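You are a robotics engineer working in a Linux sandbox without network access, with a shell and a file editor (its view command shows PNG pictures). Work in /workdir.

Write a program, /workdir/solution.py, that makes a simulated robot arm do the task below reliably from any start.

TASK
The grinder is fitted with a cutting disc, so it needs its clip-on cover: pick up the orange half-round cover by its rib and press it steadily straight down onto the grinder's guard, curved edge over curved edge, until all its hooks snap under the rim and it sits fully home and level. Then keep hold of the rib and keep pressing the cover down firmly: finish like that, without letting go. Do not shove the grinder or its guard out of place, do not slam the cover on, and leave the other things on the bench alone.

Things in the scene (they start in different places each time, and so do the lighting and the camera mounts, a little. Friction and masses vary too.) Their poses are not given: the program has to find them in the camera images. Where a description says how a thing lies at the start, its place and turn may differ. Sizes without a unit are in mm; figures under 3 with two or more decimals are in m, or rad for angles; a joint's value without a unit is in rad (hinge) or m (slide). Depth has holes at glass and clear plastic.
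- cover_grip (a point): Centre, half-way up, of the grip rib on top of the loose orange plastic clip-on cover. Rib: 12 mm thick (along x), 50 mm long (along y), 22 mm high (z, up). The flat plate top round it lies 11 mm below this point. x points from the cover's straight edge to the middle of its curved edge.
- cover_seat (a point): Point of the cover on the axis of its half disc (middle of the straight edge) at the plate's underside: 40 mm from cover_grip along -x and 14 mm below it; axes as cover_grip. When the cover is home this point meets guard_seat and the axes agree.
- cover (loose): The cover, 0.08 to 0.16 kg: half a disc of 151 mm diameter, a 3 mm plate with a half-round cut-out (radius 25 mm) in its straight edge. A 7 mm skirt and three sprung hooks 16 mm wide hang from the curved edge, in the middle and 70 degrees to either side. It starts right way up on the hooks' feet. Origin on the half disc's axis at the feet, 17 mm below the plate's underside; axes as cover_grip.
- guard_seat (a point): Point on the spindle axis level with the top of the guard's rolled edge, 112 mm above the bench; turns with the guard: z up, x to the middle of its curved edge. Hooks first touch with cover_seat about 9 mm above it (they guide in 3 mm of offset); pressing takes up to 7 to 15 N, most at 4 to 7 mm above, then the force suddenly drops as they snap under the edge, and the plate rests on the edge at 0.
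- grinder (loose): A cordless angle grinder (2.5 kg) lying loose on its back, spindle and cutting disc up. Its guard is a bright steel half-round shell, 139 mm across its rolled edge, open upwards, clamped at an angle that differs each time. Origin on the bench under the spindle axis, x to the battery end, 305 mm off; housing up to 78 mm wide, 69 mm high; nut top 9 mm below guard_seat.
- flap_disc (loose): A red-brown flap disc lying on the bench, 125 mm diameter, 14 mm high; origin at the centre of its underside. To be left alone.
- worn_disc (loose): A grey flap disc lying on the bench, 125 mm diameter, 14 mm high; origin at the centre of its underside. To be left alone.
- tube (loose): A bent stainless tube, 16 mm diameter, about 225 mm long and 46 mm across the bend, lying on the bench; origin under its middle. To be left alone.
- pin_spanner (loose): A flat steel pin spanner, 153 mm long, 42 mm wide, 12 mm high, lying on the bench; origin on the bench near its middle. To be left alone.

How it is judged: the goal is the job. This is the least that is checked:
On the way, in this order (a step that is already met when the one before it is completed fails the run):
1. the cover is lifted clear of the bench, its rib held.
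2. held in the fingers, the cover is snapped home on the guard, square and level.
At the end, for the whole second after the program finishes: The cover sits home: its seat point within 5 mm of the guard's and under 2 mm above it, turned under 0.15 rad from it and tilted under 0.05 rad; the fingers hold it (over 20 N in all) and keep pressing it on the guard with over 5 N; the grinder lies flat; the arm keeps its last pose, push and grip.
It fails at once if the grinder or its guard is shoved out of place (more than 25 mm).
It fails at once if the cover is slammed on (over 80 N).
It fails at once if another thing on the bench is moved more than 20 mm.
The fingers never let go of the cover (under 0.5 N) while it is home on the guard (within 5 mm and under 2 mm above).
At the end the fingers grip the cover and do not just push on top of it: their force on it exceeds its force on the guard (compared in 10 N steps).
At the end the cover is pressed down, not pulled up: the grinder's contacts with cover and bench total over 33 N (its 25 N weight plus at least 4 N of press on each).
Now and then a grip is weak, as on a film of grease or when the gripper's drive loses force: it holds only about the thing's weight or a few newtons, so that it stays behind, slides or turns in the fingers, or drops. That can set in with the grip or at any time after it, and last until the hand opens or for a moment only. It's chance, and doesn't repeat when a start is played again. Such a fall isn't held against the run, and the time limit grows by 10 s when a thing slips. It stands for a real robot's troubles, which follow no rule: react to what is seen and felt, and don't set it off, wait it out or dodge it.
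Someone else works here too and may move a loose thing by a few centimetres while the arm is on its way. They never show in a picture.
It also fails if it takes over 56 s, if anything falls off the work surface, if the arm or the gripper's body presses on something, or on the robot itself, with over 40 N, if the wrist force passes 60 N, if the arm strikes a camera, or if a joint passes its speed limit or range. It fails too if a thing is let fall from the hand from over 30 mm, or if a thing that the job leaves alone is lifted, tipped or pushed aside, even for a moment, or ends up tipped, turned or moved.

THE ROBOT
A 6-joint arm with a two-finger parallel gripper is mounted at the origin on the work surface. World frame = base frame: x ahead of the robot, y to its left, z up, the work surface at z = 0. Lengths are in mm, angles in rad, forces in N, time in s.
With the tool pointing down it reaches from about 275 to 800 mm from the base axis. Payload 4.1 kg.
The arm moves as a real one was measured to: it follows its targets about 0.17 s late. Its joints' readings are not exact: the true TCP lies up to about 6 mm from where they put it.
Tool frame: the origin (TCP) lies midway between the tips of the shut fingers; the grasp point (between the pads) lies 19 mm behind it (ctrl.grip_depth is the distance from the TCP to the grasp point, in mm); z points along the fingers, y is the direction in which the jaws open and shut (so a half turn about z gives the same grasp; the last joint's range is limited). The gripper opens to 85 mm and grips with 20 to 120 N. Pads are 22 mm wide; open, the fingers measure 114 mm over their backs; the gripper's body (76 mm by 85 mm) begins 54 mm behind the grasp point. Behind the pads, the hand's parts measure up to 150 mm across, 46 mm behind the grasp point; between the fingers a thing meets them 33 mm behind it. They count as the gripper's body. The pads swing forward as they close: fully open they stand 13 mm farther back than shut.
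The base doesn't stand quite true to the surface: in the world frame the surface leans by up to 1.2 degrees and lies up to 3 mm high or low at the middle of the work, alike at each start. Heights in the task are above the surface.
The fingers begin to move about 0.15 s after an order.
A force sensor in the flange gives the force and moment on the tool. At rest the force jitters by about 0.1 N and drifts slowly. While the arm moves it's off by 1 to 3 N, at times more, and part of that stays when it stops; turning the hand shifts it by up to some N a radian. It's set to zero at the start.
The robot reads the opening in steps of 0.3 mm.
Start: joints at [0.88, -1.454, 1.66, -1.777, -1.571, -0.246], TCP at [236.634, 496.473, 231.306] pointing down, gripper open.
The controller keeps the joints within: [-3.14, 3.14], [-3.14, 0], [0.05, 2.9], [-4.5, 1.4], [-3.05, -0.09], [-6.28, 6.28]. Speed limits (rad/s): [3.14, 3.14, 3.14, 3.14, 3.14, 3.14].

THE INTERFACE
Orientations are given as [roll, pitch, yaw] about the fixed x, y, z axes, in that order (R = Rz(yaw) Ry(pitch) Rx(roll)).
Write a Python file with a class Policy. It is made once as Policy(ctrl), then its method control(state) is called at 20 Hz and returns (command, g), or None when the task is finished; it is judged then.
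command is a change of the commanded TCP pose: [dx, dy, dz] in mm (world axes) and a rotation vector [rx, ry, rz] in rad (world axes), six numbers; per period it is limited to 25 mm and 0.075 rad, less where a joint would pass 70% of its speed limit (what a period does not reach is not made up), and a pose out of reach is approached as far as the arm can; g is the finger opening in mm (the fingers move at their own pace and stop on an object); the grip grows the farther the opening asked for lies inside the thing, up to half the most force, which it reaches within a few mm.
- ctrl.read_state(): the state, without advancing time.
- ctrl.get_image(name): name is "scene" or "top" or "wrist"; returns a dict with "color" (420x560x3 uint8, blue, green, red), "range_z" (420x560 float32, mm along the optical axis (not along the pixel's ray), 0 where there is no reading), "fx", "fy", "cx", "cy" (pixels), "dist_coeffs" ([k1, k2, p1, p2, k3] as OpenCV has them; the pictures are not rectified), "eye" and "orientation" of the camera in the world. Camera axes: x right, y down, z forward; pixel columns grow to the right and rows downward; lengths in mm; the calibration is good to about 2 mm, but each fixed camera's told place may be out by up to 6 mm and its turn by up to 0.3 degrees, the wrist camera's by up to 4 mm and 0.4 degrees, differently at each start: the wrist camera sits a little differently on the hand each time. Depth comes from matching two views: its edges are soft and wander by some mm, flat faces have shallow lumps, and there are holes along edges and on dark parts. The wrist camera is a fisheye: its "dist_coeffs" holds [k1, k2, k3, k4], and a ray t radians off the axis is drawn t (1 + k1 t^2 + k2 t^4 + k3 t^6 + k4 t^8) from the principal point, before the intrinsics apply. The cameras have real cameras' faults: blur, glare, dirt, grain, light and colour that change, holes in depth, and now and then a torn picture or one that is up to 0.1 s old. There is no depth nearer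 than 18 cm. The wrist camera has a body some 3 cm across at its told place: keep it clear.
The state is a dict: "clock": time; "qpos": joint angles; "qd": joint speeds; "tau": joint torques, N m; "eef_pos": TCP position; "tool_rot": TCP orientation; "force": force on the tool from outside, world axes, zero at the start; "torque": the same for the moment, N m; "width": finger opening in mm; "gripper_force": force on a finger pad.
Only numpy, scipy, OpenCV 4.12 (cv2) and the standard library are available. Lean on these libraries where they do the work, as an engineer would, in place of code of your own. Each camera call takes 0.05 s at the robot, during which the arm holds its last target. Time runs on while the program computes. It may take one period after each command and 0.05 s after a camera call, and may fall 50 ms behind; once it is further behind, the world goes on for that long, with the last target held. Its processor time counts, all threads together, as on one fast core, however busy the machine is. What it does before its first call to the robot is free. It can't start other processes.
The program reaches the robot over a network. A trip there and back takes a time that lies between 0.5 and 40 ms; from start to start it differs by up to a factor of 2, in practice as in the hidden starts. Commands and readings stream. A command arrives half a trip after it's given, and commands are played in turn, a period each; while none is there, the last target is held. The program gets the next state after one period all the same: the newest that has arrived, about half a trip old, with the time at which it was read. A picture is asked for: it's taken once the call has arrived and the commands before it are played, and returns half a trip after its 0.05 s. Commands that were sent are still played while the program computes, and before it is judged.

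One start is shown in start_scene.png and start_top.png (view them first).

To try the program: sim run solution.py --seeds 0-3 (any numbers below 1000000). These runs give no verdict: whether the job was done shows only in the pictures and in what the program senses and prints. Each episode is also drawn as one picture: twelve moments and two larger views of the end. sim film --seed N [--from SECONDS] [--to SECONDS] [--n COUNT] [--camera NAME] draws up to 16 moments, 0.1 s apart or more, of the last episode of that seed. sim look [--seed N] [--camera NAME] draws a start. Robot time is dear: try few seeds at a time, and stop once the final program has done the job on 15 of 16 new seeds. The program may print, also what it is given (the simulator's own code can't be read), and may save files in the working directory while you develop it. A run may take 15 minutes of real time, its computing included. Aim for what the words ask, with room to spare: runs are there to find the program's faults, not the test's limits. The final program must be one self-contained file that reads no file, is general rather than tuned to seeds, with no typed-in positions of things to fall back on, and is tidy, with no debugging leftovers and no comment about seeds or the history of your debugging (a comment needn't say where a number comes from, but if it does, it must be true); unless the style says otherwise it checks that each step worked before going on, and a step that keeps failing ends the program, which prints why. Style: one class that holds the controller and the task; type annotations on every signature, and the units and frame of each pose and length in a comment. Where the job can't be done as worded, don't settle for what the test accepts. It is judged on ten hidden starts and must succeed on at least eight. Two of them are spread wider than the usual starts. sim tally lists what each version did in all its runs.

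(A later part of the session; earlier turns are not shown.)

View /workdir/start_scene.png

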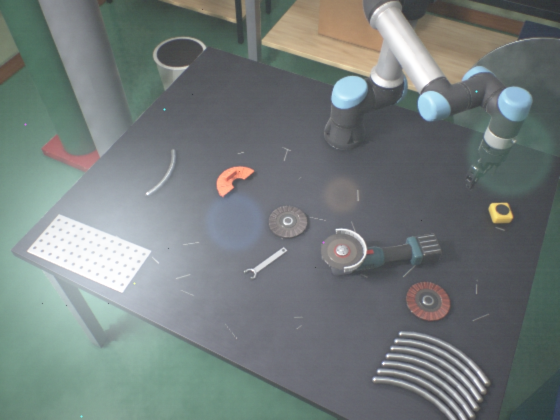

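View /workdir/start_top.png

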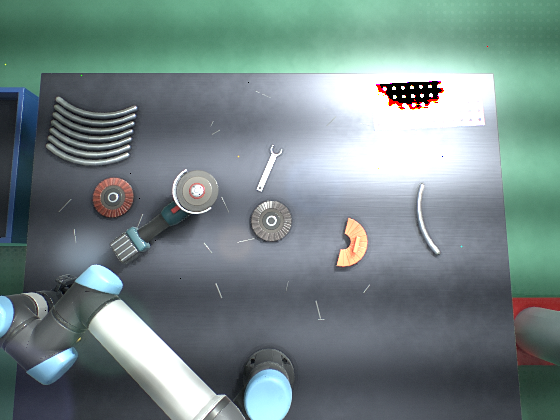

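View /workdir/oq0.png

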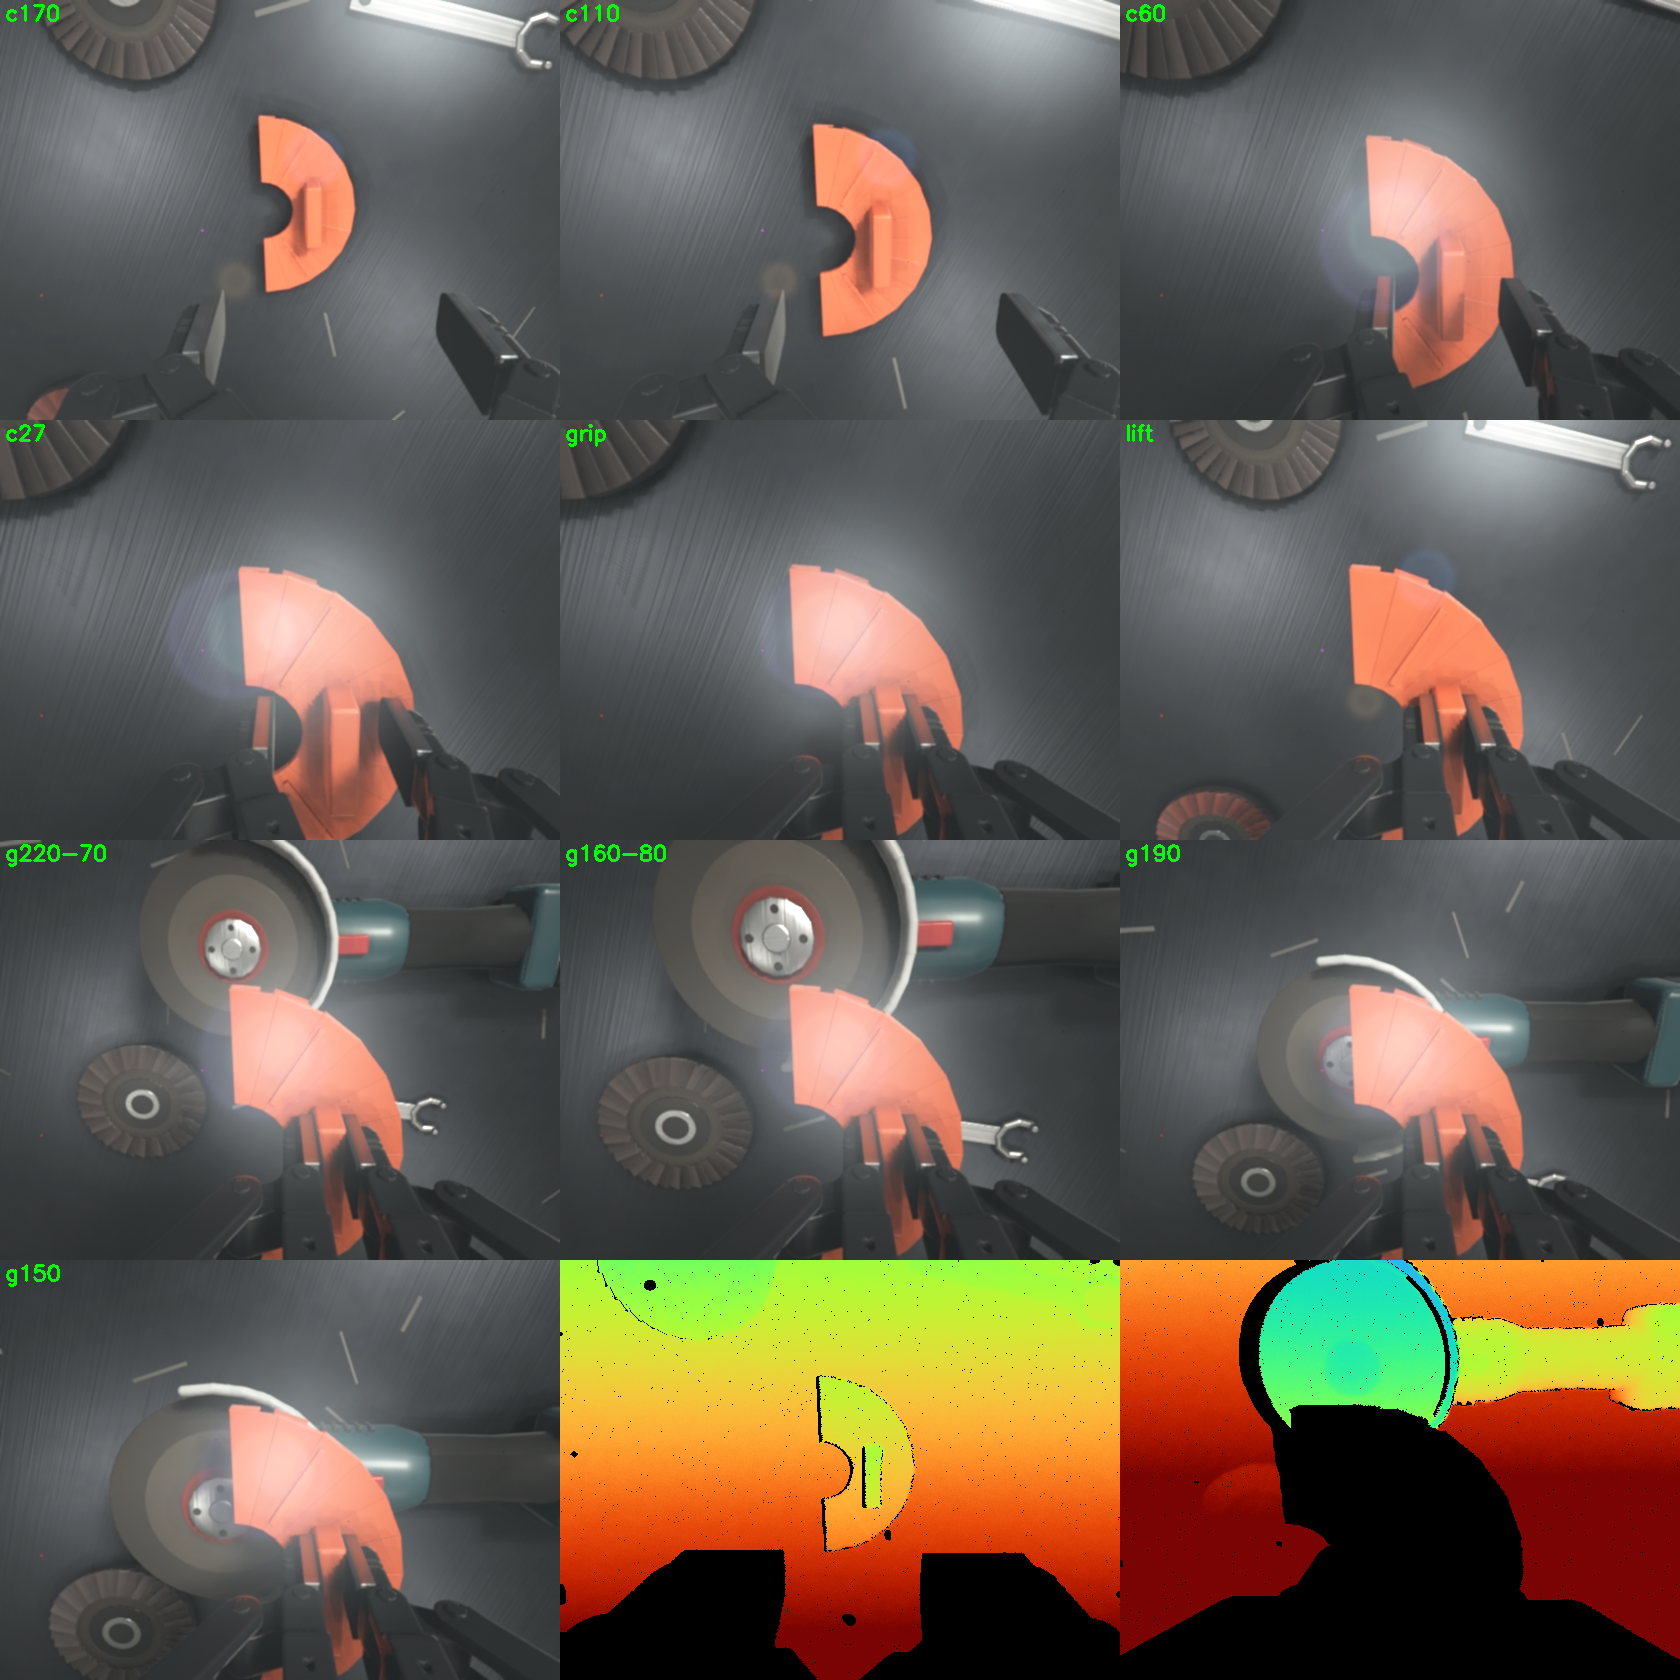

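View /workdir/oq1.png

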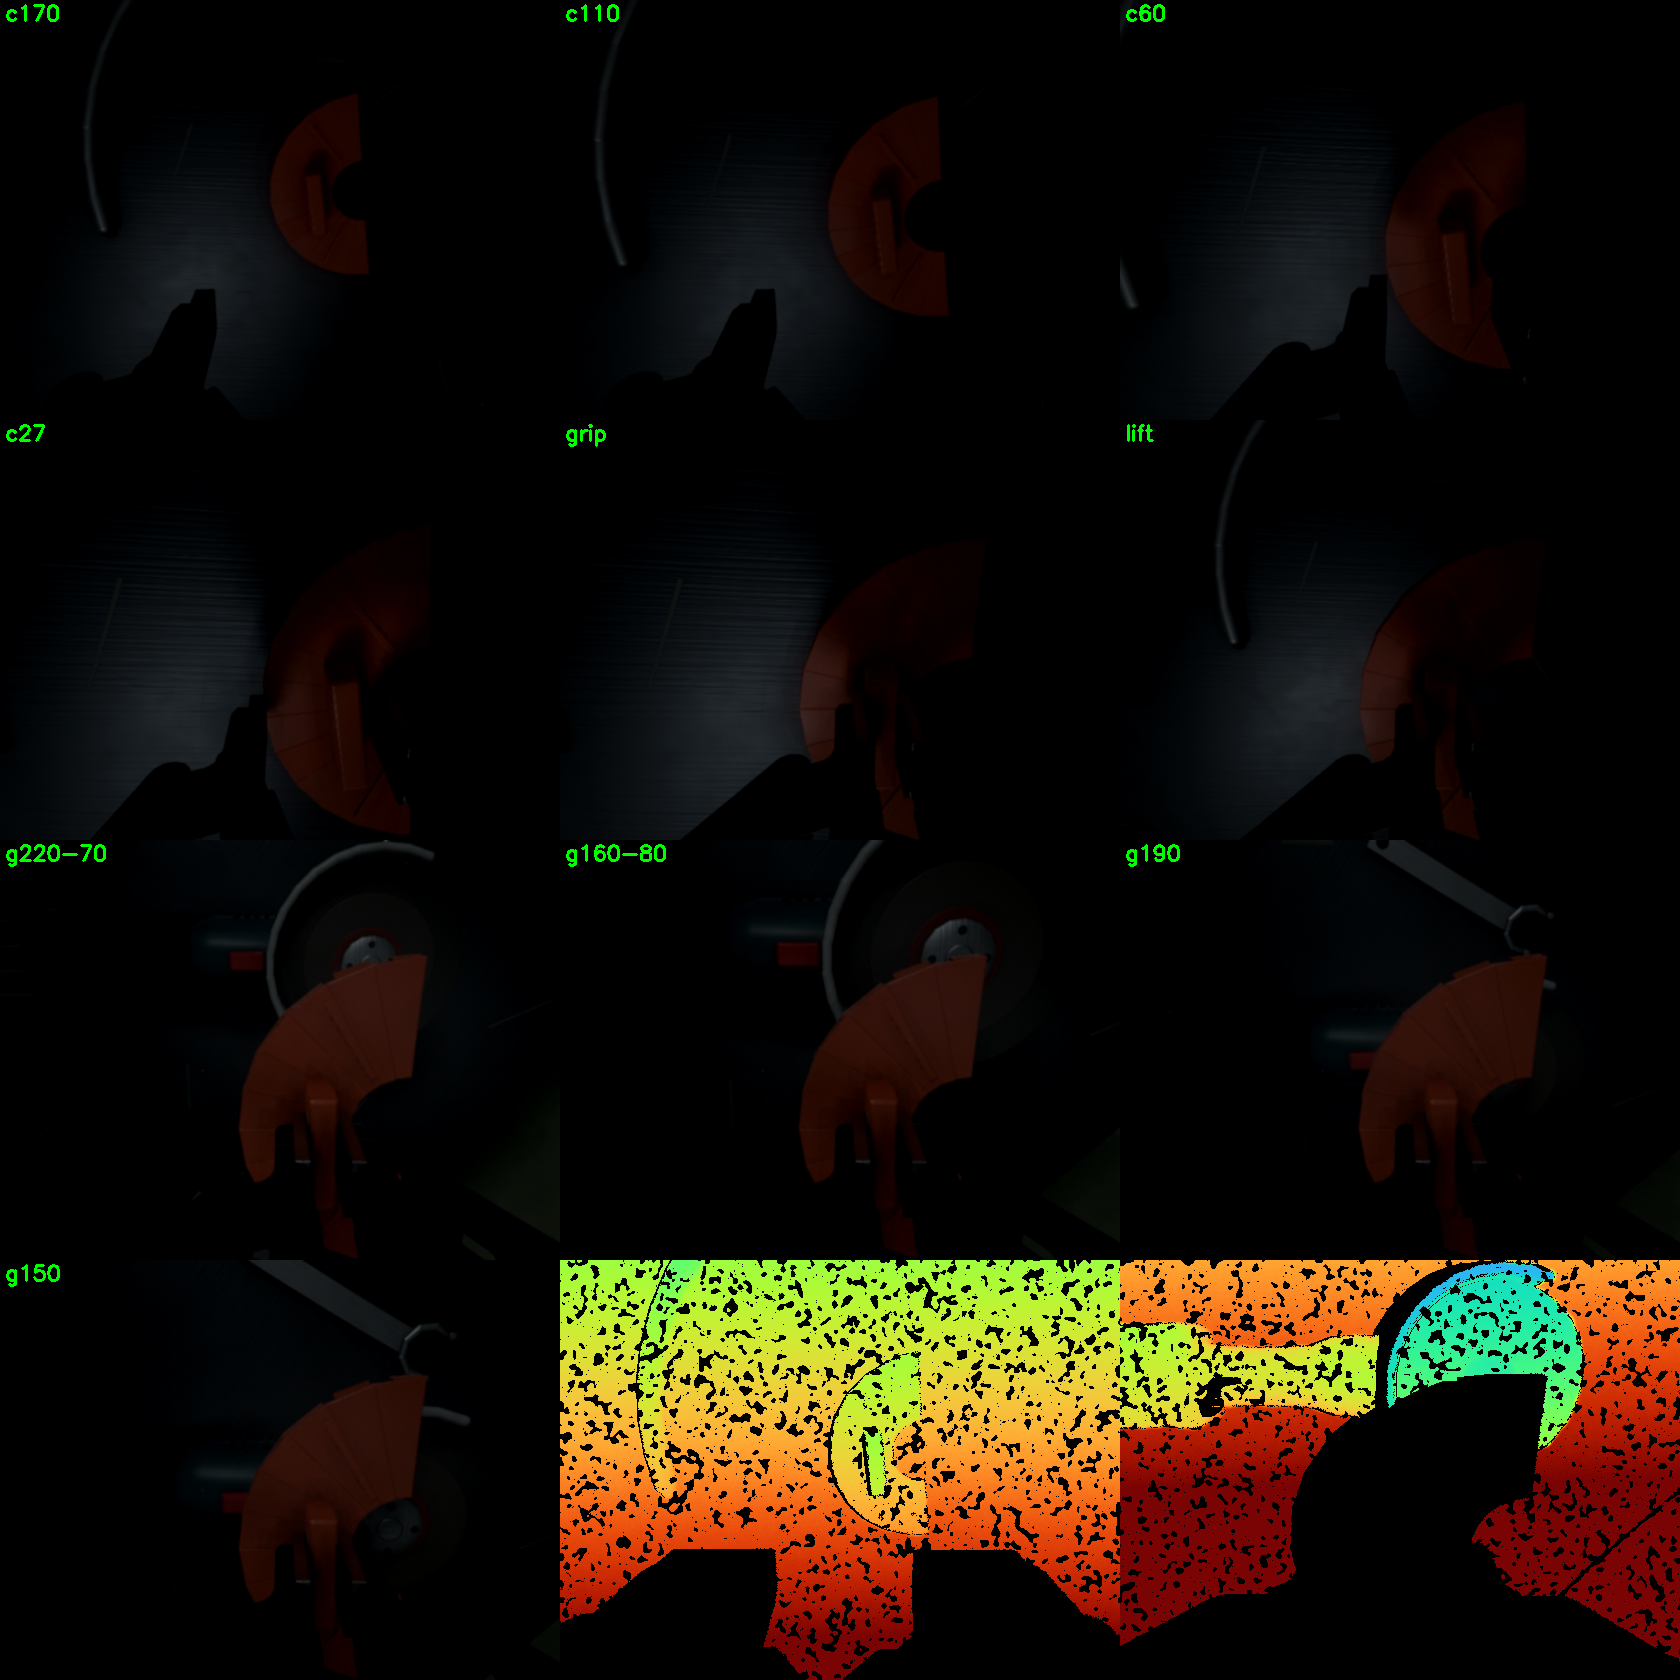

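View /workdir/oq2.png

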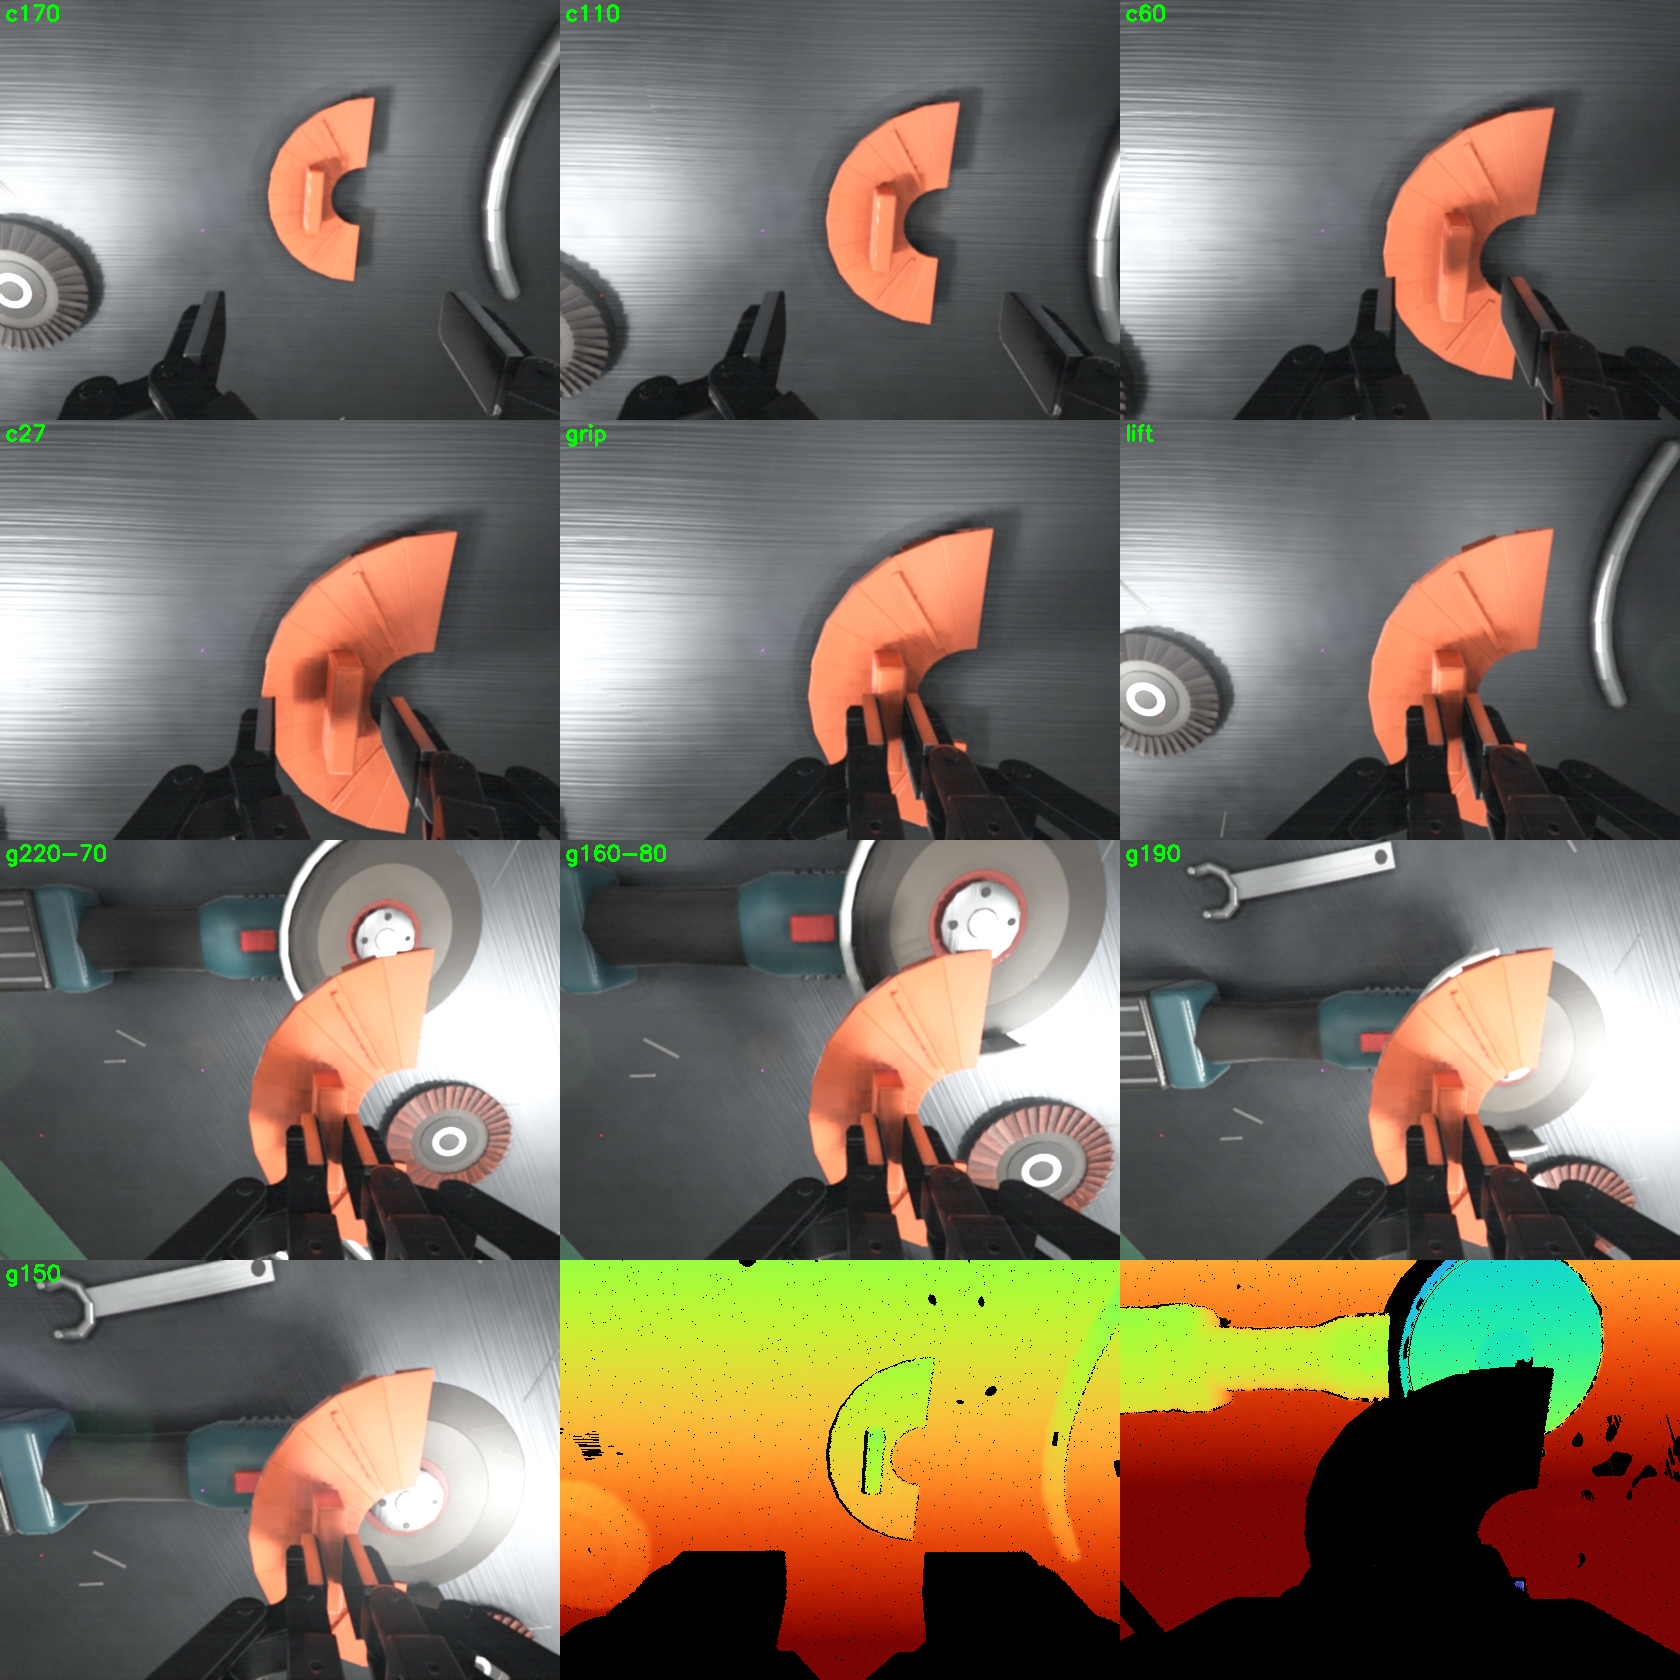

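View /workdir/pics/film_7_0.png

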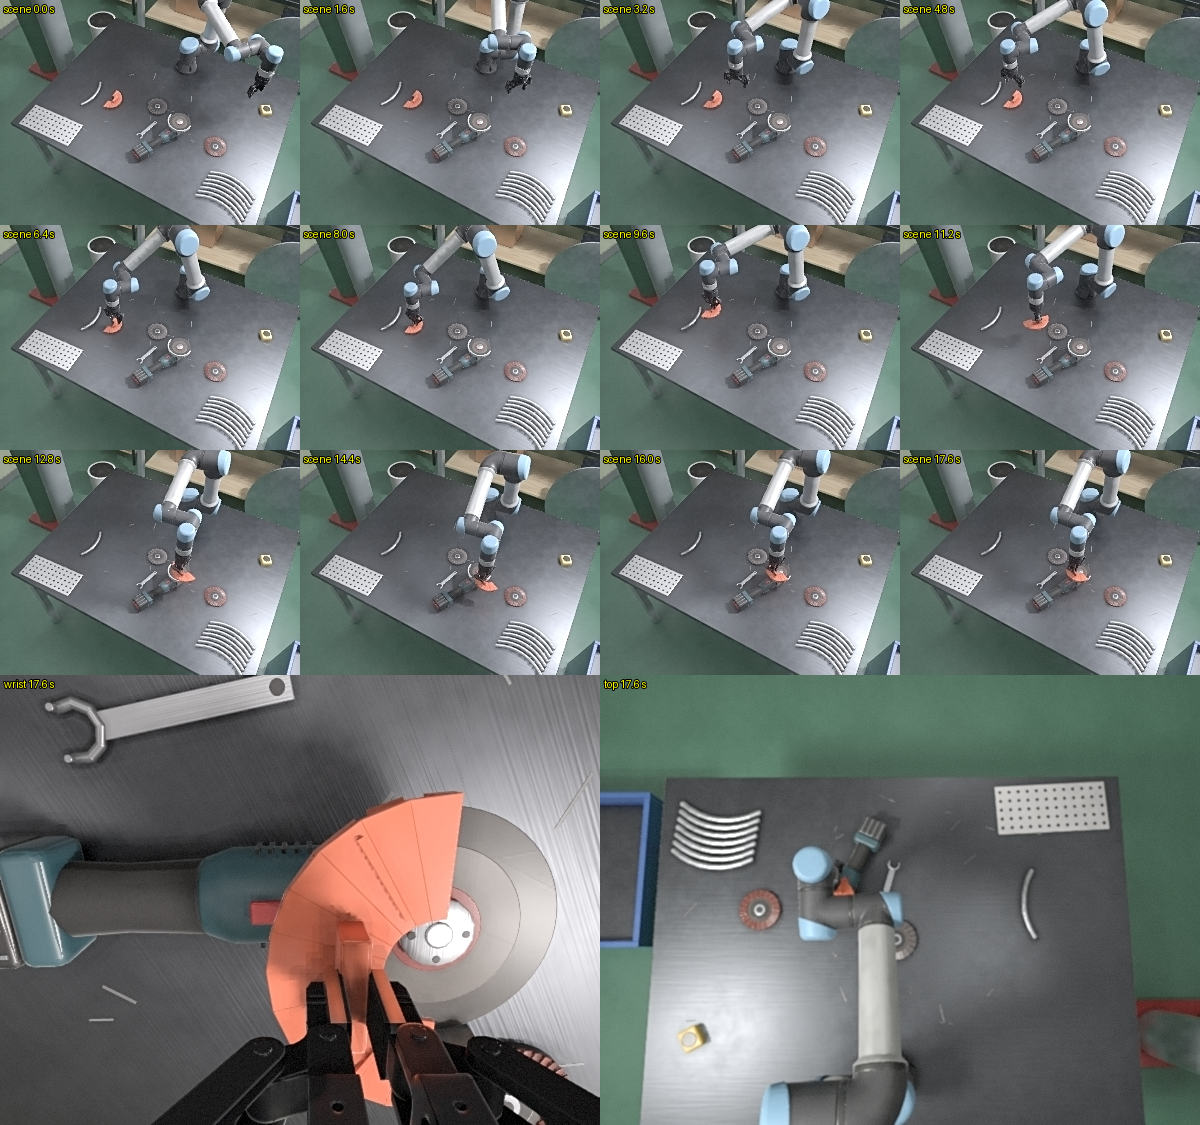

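```bash
cd /workdir; cat > lib.py <<'E'
import pickle,cv2,numpy as np
from scipy.spatial.transform import Rotation as Ro
def K(im): return np.array([[im['fx'],0,im['cx']],[0,im['fy'],im['cy']],[0,0,1]])
def rays(im):
    u,v=np.meshgrid(np.arange(560.),np.arange(420.))
    x=(u-im['cx'])/im['fx'];y=(v-im['cy'])/im['fy']
    k=im['dist_coeffs']
    if len(k)==4:
        t=np.linspace(0,1.0,1000); r=t*(1+k[0]*t**2+k[1]*t**4+k[2]*t**6+k[3]*t**8)
        n=np.argmax(np.r_[np.diff(r)<=0,True])+1
        rr=np.hypot(x,y); s=np.tan(np.interp(rr,r[:n],t[:n]))/np.maximum(rr,1e-9); x=x*s;y=y*s
    return np.stack([x,y,np.ones_like(x)],-1)
def Rm(e): return Ro.from_euler('xyz',e).as_matrix()
def cloud(im): return (rays(im)*im['range_z'][...,None])@Rm(im['orientation']).T+im['eye']
def proj(im,P):
    Q=(P-im['eye'])@Rm(im['orientation'])
    return cv2.fisheye.distortPoints((Q[:,:2]/Q[:,2:])[None].copy(),K(im),im['dist_coeffs'])[0]
E
cat > v3.py <<'E'
from lib import *
rows=[]
for q in range(3):
    ims,log=pickle.load(open(f'data/q{q}.pkl','rb')); D={t:(i,s) for t,i,s in ims}
    t=[]
    for tag in('c170','c110','g220-70','g160-80'):
        im,st=D[tag]; P=cloud(im); ok=im['range_z']>0
        Q=P[ok&(P[...,2]<25)][::7]; A=np.c_[Q[:,:2],np.ones(len(Q))]; k=np.ones(len(Q),bool)
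        for th in(6,3,2,2): pl=np.linalg.lstsq(A[k],Q[k,2],rcond=None)[0]; k=abs(A@pl-Q[:,2])<th
        H=P[...,2]-P[...,:2]@pl[:2]-pl[2]
        print(q,tag,pl.round(4),(A@pl-Q[:,2])[k].std().round(2),'z at tcp',(pl@[*st['eef_pos'][:2],1]).round(1))
        if tag[0]=='c':
            print('   plate',np.median(H[ok&(H>17)&(H<25)]),'rib',np.median(H[ok&(H>36)&(H<48)])); lo=0;sc=5
        else:
            print('   hist',np.histogram(H[ok],np.arange(90,118))[0]); lo=85;sc=8
        hz=cv2.applyColorMap(np.clip((H-lo)*sc,0,255).astype(np.uint8),cv2.COLORMAP_TURBO); hz[~ok]=0; t.append(hz)
    rows.append(np.hstack(t[1:]))
cv2.imwrite('o.png',np.vstack(rows))
k=im['dist_coeffs'];t=np.linspace(0,1.0,11); print(t*(1+k[0]*t**2+k[1]*t**4+k[2]*t**6+k[3]*t**8))
im,st=D['c110'];R=Rm(st['tool_rot']);print(R.T@(im['eye']-st['eef_pos']),Ro.from_matrix(R.T@Rm(im['orientation'])).as_euler('xyz'))
for st,p,y in log[100:175]: print(round(st['clock'],2),(st['eef_pos']-p).round(2),st['force'].round(1),round(st['width'],1),round(st['gripper_force'],1))
E
python3 v3.py
```

View /workdir/o.png

```text
0 c170 [-1.5000e-03 -4.7000e-03  2.5297e+00] 0.73 z at tcp 2.2
   plate 19.94638953780104 rib 41.667210949387176
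0 c110 [-1.500e-03 -4.800e-03  2.685e+00] 0.67 z at tcp 2.4
   plate 19.917182852954298 rib 41.54034418951409
0 g220-70 [-6.0000e-04 -2.5000e-03  2.2533e+00] 0.77 z at tcp 1.7
   hist [  51   74   65  100 1072 6644 9606 3106  339  157  210  366  573  783
  504  157   49   40   68   94  157  411  417  116    9    0    0]
0 g160-80 [-6.0000e-04 -2.7000e-03  2.4953e+00] 0.71 z at tcp 1.9
   hist [    2     2     2    27  1172 10657 15981  4410   344   156   318   599
  1007  1444   816   232    27    10    18    23    97   257   200    51
     1     0     0]
1 c170 [-5.1000e-03  2.4000e-03  5.8721e+00] 0.72 z at tcp 4.4
   plate 19.808582789799114 rib 41.541319467914235
1 c110 [-5.0000e-03  2.5000e-03  5.7919e+00] 0.68 z at tcp 4.4
   plate 19.855658128968916 rib 41.64405338882648
1 g220-70 [-5.038000e-01  2.309000e-01  3.729299e+02] 1.17 z at tcp -11.3
   hist [497 538 542 566 532 511 461 415 366 336 352 394 361 380 366 341 372 352
 316 373 330 362 315 305 282 257 279]
1 g160-80 [-4.165000e-01  2.376000e-01  3.245235e+02] 1.16 z at tcp -3.1
   hist [596 545 472 428 450 389 342 372 356 366 321 292 260 244 196 187 157 144
  85  43   0   0   0   0   0   0   0]
2 c170 [-6.3000e-03 -4.0000e-04  9.0809e+00] 0.73 z at tcp 6.0
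   plate 19.855050665645773 rib 41.366454887627356
2 c110 [-6.400e-03 -4.000e-04  9.047e+00] 0.69 z at tcp 5.9
   plate 19.845417945600204 rib 41.49383487751619
2 g220-70 [ 0.0041 -0.0036  2.9914] 0.76 z at tcp 4.6
   hist [  60   69   97  291 2619 8451 5939  958  121  106  184  308  536  453
  229   44   18   22   24   61  197  385  209   38    0    0    0]
2 g160-80 [ 0.0041 -0.0031  2.8577] 0.71 z at tcp 4.5
   hist [   32    45    80   273  3541 13819  9814  1396   228   227   415   753
  1228  1147   466    91    31    38    41    66   161   307   170    11
     0     0     0]
[0.         0.10038066 0.20328218 0.3121985  0.4316562  0.56577746
 0.71542457 0.87499561 1.03126304 1.16829972 1.28452   ]
[  85.93261955  -18.23359455 -142.66252891] [-3.34552091e-01 -1.09309925e-03  1.56984184e+00]
5.17 [-0.1   0.07  3.92] [ 5.  -6.4 -0.3] 84.9 0.0
5.22 [-0.05  0.02  2.19] [ 6.1 -5.8  0.2] 84.9 0.0
5.28 [-0.05  0.04  1.18] [ 5.8 -5.9 -0.1] 84.9 0.0
5.33 [-0.03  0.03  0.64] [ 6.2 -5.3 -0.7] 84.9 0.0
5.38 [-0.02  0.02  0.35] [ 5.9 -5.  -0.1] 84.9 0.0
5.42 [-0.01  0.01  0.19] [ 5.9 -5.5 -0.1] 84.9 0.0
5.53 [-0.    0.    1.77] [ 6.1 -5.7 -0.3] 84.9 0.0
5.58 [ 0.03 -0.02  6.16] [ 5.9 -5.6  0.3] 84.9 0.0
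5.63 [ 0.1  -0.07 11.84] [ 5.4 -5.2  0.7] 84.9 0.0
5.68 [ 0.14 -0.1  17.26] [ 6.2 -5.9  1.1] 80.5 0.0
5.73 [ 0.21 -0.16 21.38] [ 6.7 -6.   2.3] 73.9 0.0
5.78 [ 0.25 -0.18 23.65] [ 6.3 -6.1  1. ] 67.1 0.0
5.83 [ 0.24 -0.18 23.59] [ 6.5 -5.5 -0.1] 59.9 0.0
5.88 [ 0.2  -0.15 21.02] [ 6.3 -6.5  0.8] 52.4 0.0
5.93 [ 0.11 -0.1  15.85] [ 6.8 -5.1 -0.3] 45.9 0.0
5.98 [ 1.000e-02 -1.000e-02  1.002e+01] [ 6.  -4.5 -0. ] 44.9 0.0
6.03 [-0.09  0.06  5.85] [ 6.1 -5.  -0.9] 44.9 0.0
6.08 [-0.07  0.05  3.31] [ 6.  -4.5 -1.4] 44.9 0.0
6.13 [-0.08  0.05  1.8 ] [ 5.6 -5.6 -0.9] 44.9 0.0
6.18 [-0.06  0.05  0.97] [ 6.2 -5.3 -0.2] 44.9 0.0
6.23 [-0.04  0.04  0.52] [ 6.2 -5.8 -0.2] 44.9 0.0
6.28 [-0.03  0.02  0.28] [ 5.9 -5.5 -0.7] 44.9 0.0
6.33 [-0.02  0.01  0.15] [ 6.4 -5.4 -0.4] 44.9 0.0
6.45 [-0.   0.   0.8] [ 6.3 -5.3 -0.1] 44.9 0.0
6.5 [ 0.01 -0.01  2.77] [ 6.3 -5.3  0.1] 44.9 0.0
6.55 [ 0.05 -0.03  5.31] [ 5.9 -5.7  0.2] 44.9 0.0
6.6 [ 0.08 -0.06  7.76] [ 6.  -5.8  0.6] 44.9 0.0
6.65 [ 0.1  -0.07  9.62] [ 6.3 -5.4  0.2] 44.9 0.0
6.7 [ 0.1  -0.07 10.62] [ 6.9 -4.9  0.3] 44.9 0.0
6.75 [ 0.04 -0.02 10.53] [ 5.8 -5.2  0.5] 44.9 0.0
6.8 [ 0.05 -0.03  9.43] [ 5.1 -5.3 -0.1] 44.9 0.0
6.85 [ 0.02 -0.02  7.12] [ 6.6 -5.3 -0.1] 44.9 0.0
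6.9 [ 0.01 -0.01  4.55] [ 5.5 -5.6  1.5] 44.9 0.0
6.95 [-0.05  0.04  2.63] [ 5.4 -5.5  0.4] 44.9 0.0
7.0 [-0.07  0.05  1.45] [ 5.5 -5.1 -0.4] 44.9 0.0
7.05 [-0.05  0.04  0.79] [ 5.7 -6.  -0.2] 44.9 0.0
7.1 [-0.03  0.03  0.43] [ 5.5 -5.1 -0.1] 44.9 0.0
7.15 [-0.02  0.02  0.24] [ 5.4 -5.3 -0. ] 44.9 0.0
7.2 [-0.01  0.01  0.13] [ 5.7 -4.9 -0.1] 44.9 0.0
7.25 [-0.01  0.01  0.07] [ 5.7 -5.2 -0.3] 44.9 0.0
7.36 [0.   0.01 0.02] [ 6.  -5.3 -0.2] 44.9 0.0
7.41 [0.   0.01 0.02] [ 5.6 -5.4  0. ] 44.9 0.0
7.46 [0.   0.   0.01] [ 5.7 -5.3  0.1] 44.9 0.0
7.51 [0.01 0.   0.01] [ 5.8 -5.1 -0.4] 40.2 0.0
7.56 [ 0.   -0.    0.01] [ 6.1 -5.4 -0.2] 33.1 0.0
7.61 [0. 0. 0.] [ 6.  -5.2 -0.1] 25.6 0.0
7.66 [ 0.08 -0.19  0.13] [ 6.6 -7.1  1. ] 18.1 0.8
7.71 [ 0.11 -0.22  0.19] [ 5.7 -4.3  2.8] 10.6 33.8
7.76 [ 0.12 -0.1   0.22] [ 5.8 -4.2  3.1] 10.0 60.3
7.81 [ 0.13 -0.09  0.24] [ 5.9 -4.6  2.8] 10.0 60.3
7.86 [ 0.12 -0.08  0.24] [ 5.8 -4.6  2.9] 10.0 60.3
7.91 [ 0.12 -0.08  0.24] [ 5.8 -4.6  2.8] 10.0 60.3
7.96 [ 0.12 -0.08  0.24] [ 5.8 -4.5  3. ] 10.0 60.3
8.01 [ 0.12 -0.08  0.24] [ 5.8 -4.5  3.1] 10.0 60.3
8.06 [ 0.12 -0.08  0.24] [ 6.  -4.5  2.7] 10.0 60.3
8.11 [ 0.12 -0.08  0.24] [ 6.1 -4.5  2.8] 10.0 60.3
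8.16 [ 0.12 -0.08  0.24] [ 5.9 -4.5  2.9] 10.0 60.3
8.21 [ 0.12 -0.08  0.24] [ 5.9 -4.4  3.2] 10.0 60.3
8.26 [ 0.12 -0.08  0.24] [ 6.2 -4.4  3. ] 10.0 60.3
8.31 [ 0.12 -0.08  0.24] [ 5.8 -4.5  3.1] 10.0 60.3
8.36 [ 0.12 -0.08  0.24] [ 5.9 -4.6  2.9] 10.0 60.3
8.47 [ 0.12 -0.08 -1.7 ] [ 6.  -4.5  3.1] 10.0 60.3
8.53 [ 0.07 -0.03 -6.98] [ 6.3 -4.9  0. ] 10.0 60.0
8.57 [ -0.12   0.11 -14.49] [ 6.  -5.3 -3.4] 10.0 59.7
8.62 [ -0.26   0.21 -22.6 ] [ 5.7 -6.5 -4. ] 10.0 59.7
8.68 [ -0.29   0.22 -30.24] [ 6.3 -6.  -3.9] 10.0 59.7
8.72 [ -0.22   0.17 -36.83] [ 6.7 -5.4 -2.8] 10.0 59.7
8.78 [ -0.1    0.06 -42.05] [ 7.6 -5.6 -3.1] 10.0 59.7
8.82 [  0.05  -0.06 -45.7 ] [ 5.9 -5.1 -4.4] 10.0 59.7
8.88 [  0.22  -0.2  -47.67] [ 5.5 -5.4 -4.2] 10.0 59.7
8.93 [  0.38  -0.33 -47.91] [ 5.4 -5.6 -1.6] 10.0 59.7
8.97 [  0.5   -0.43 -46.37] [ 6.4 -6.9 -1.1] 10.0 59.7
9.03 [  0.59  -0.5  -43.04] [ 5.7 -6.2 -1.2] 10.0 59.7
9.07 [  0.63  -0.53 -37.91] [ 5.9 -6.2 -1.2] 10.0 59.7
9.12 [  0.63  -0.52 -30.98] [ 6.2 -5.3 -0.2] 10.0 59.7
```

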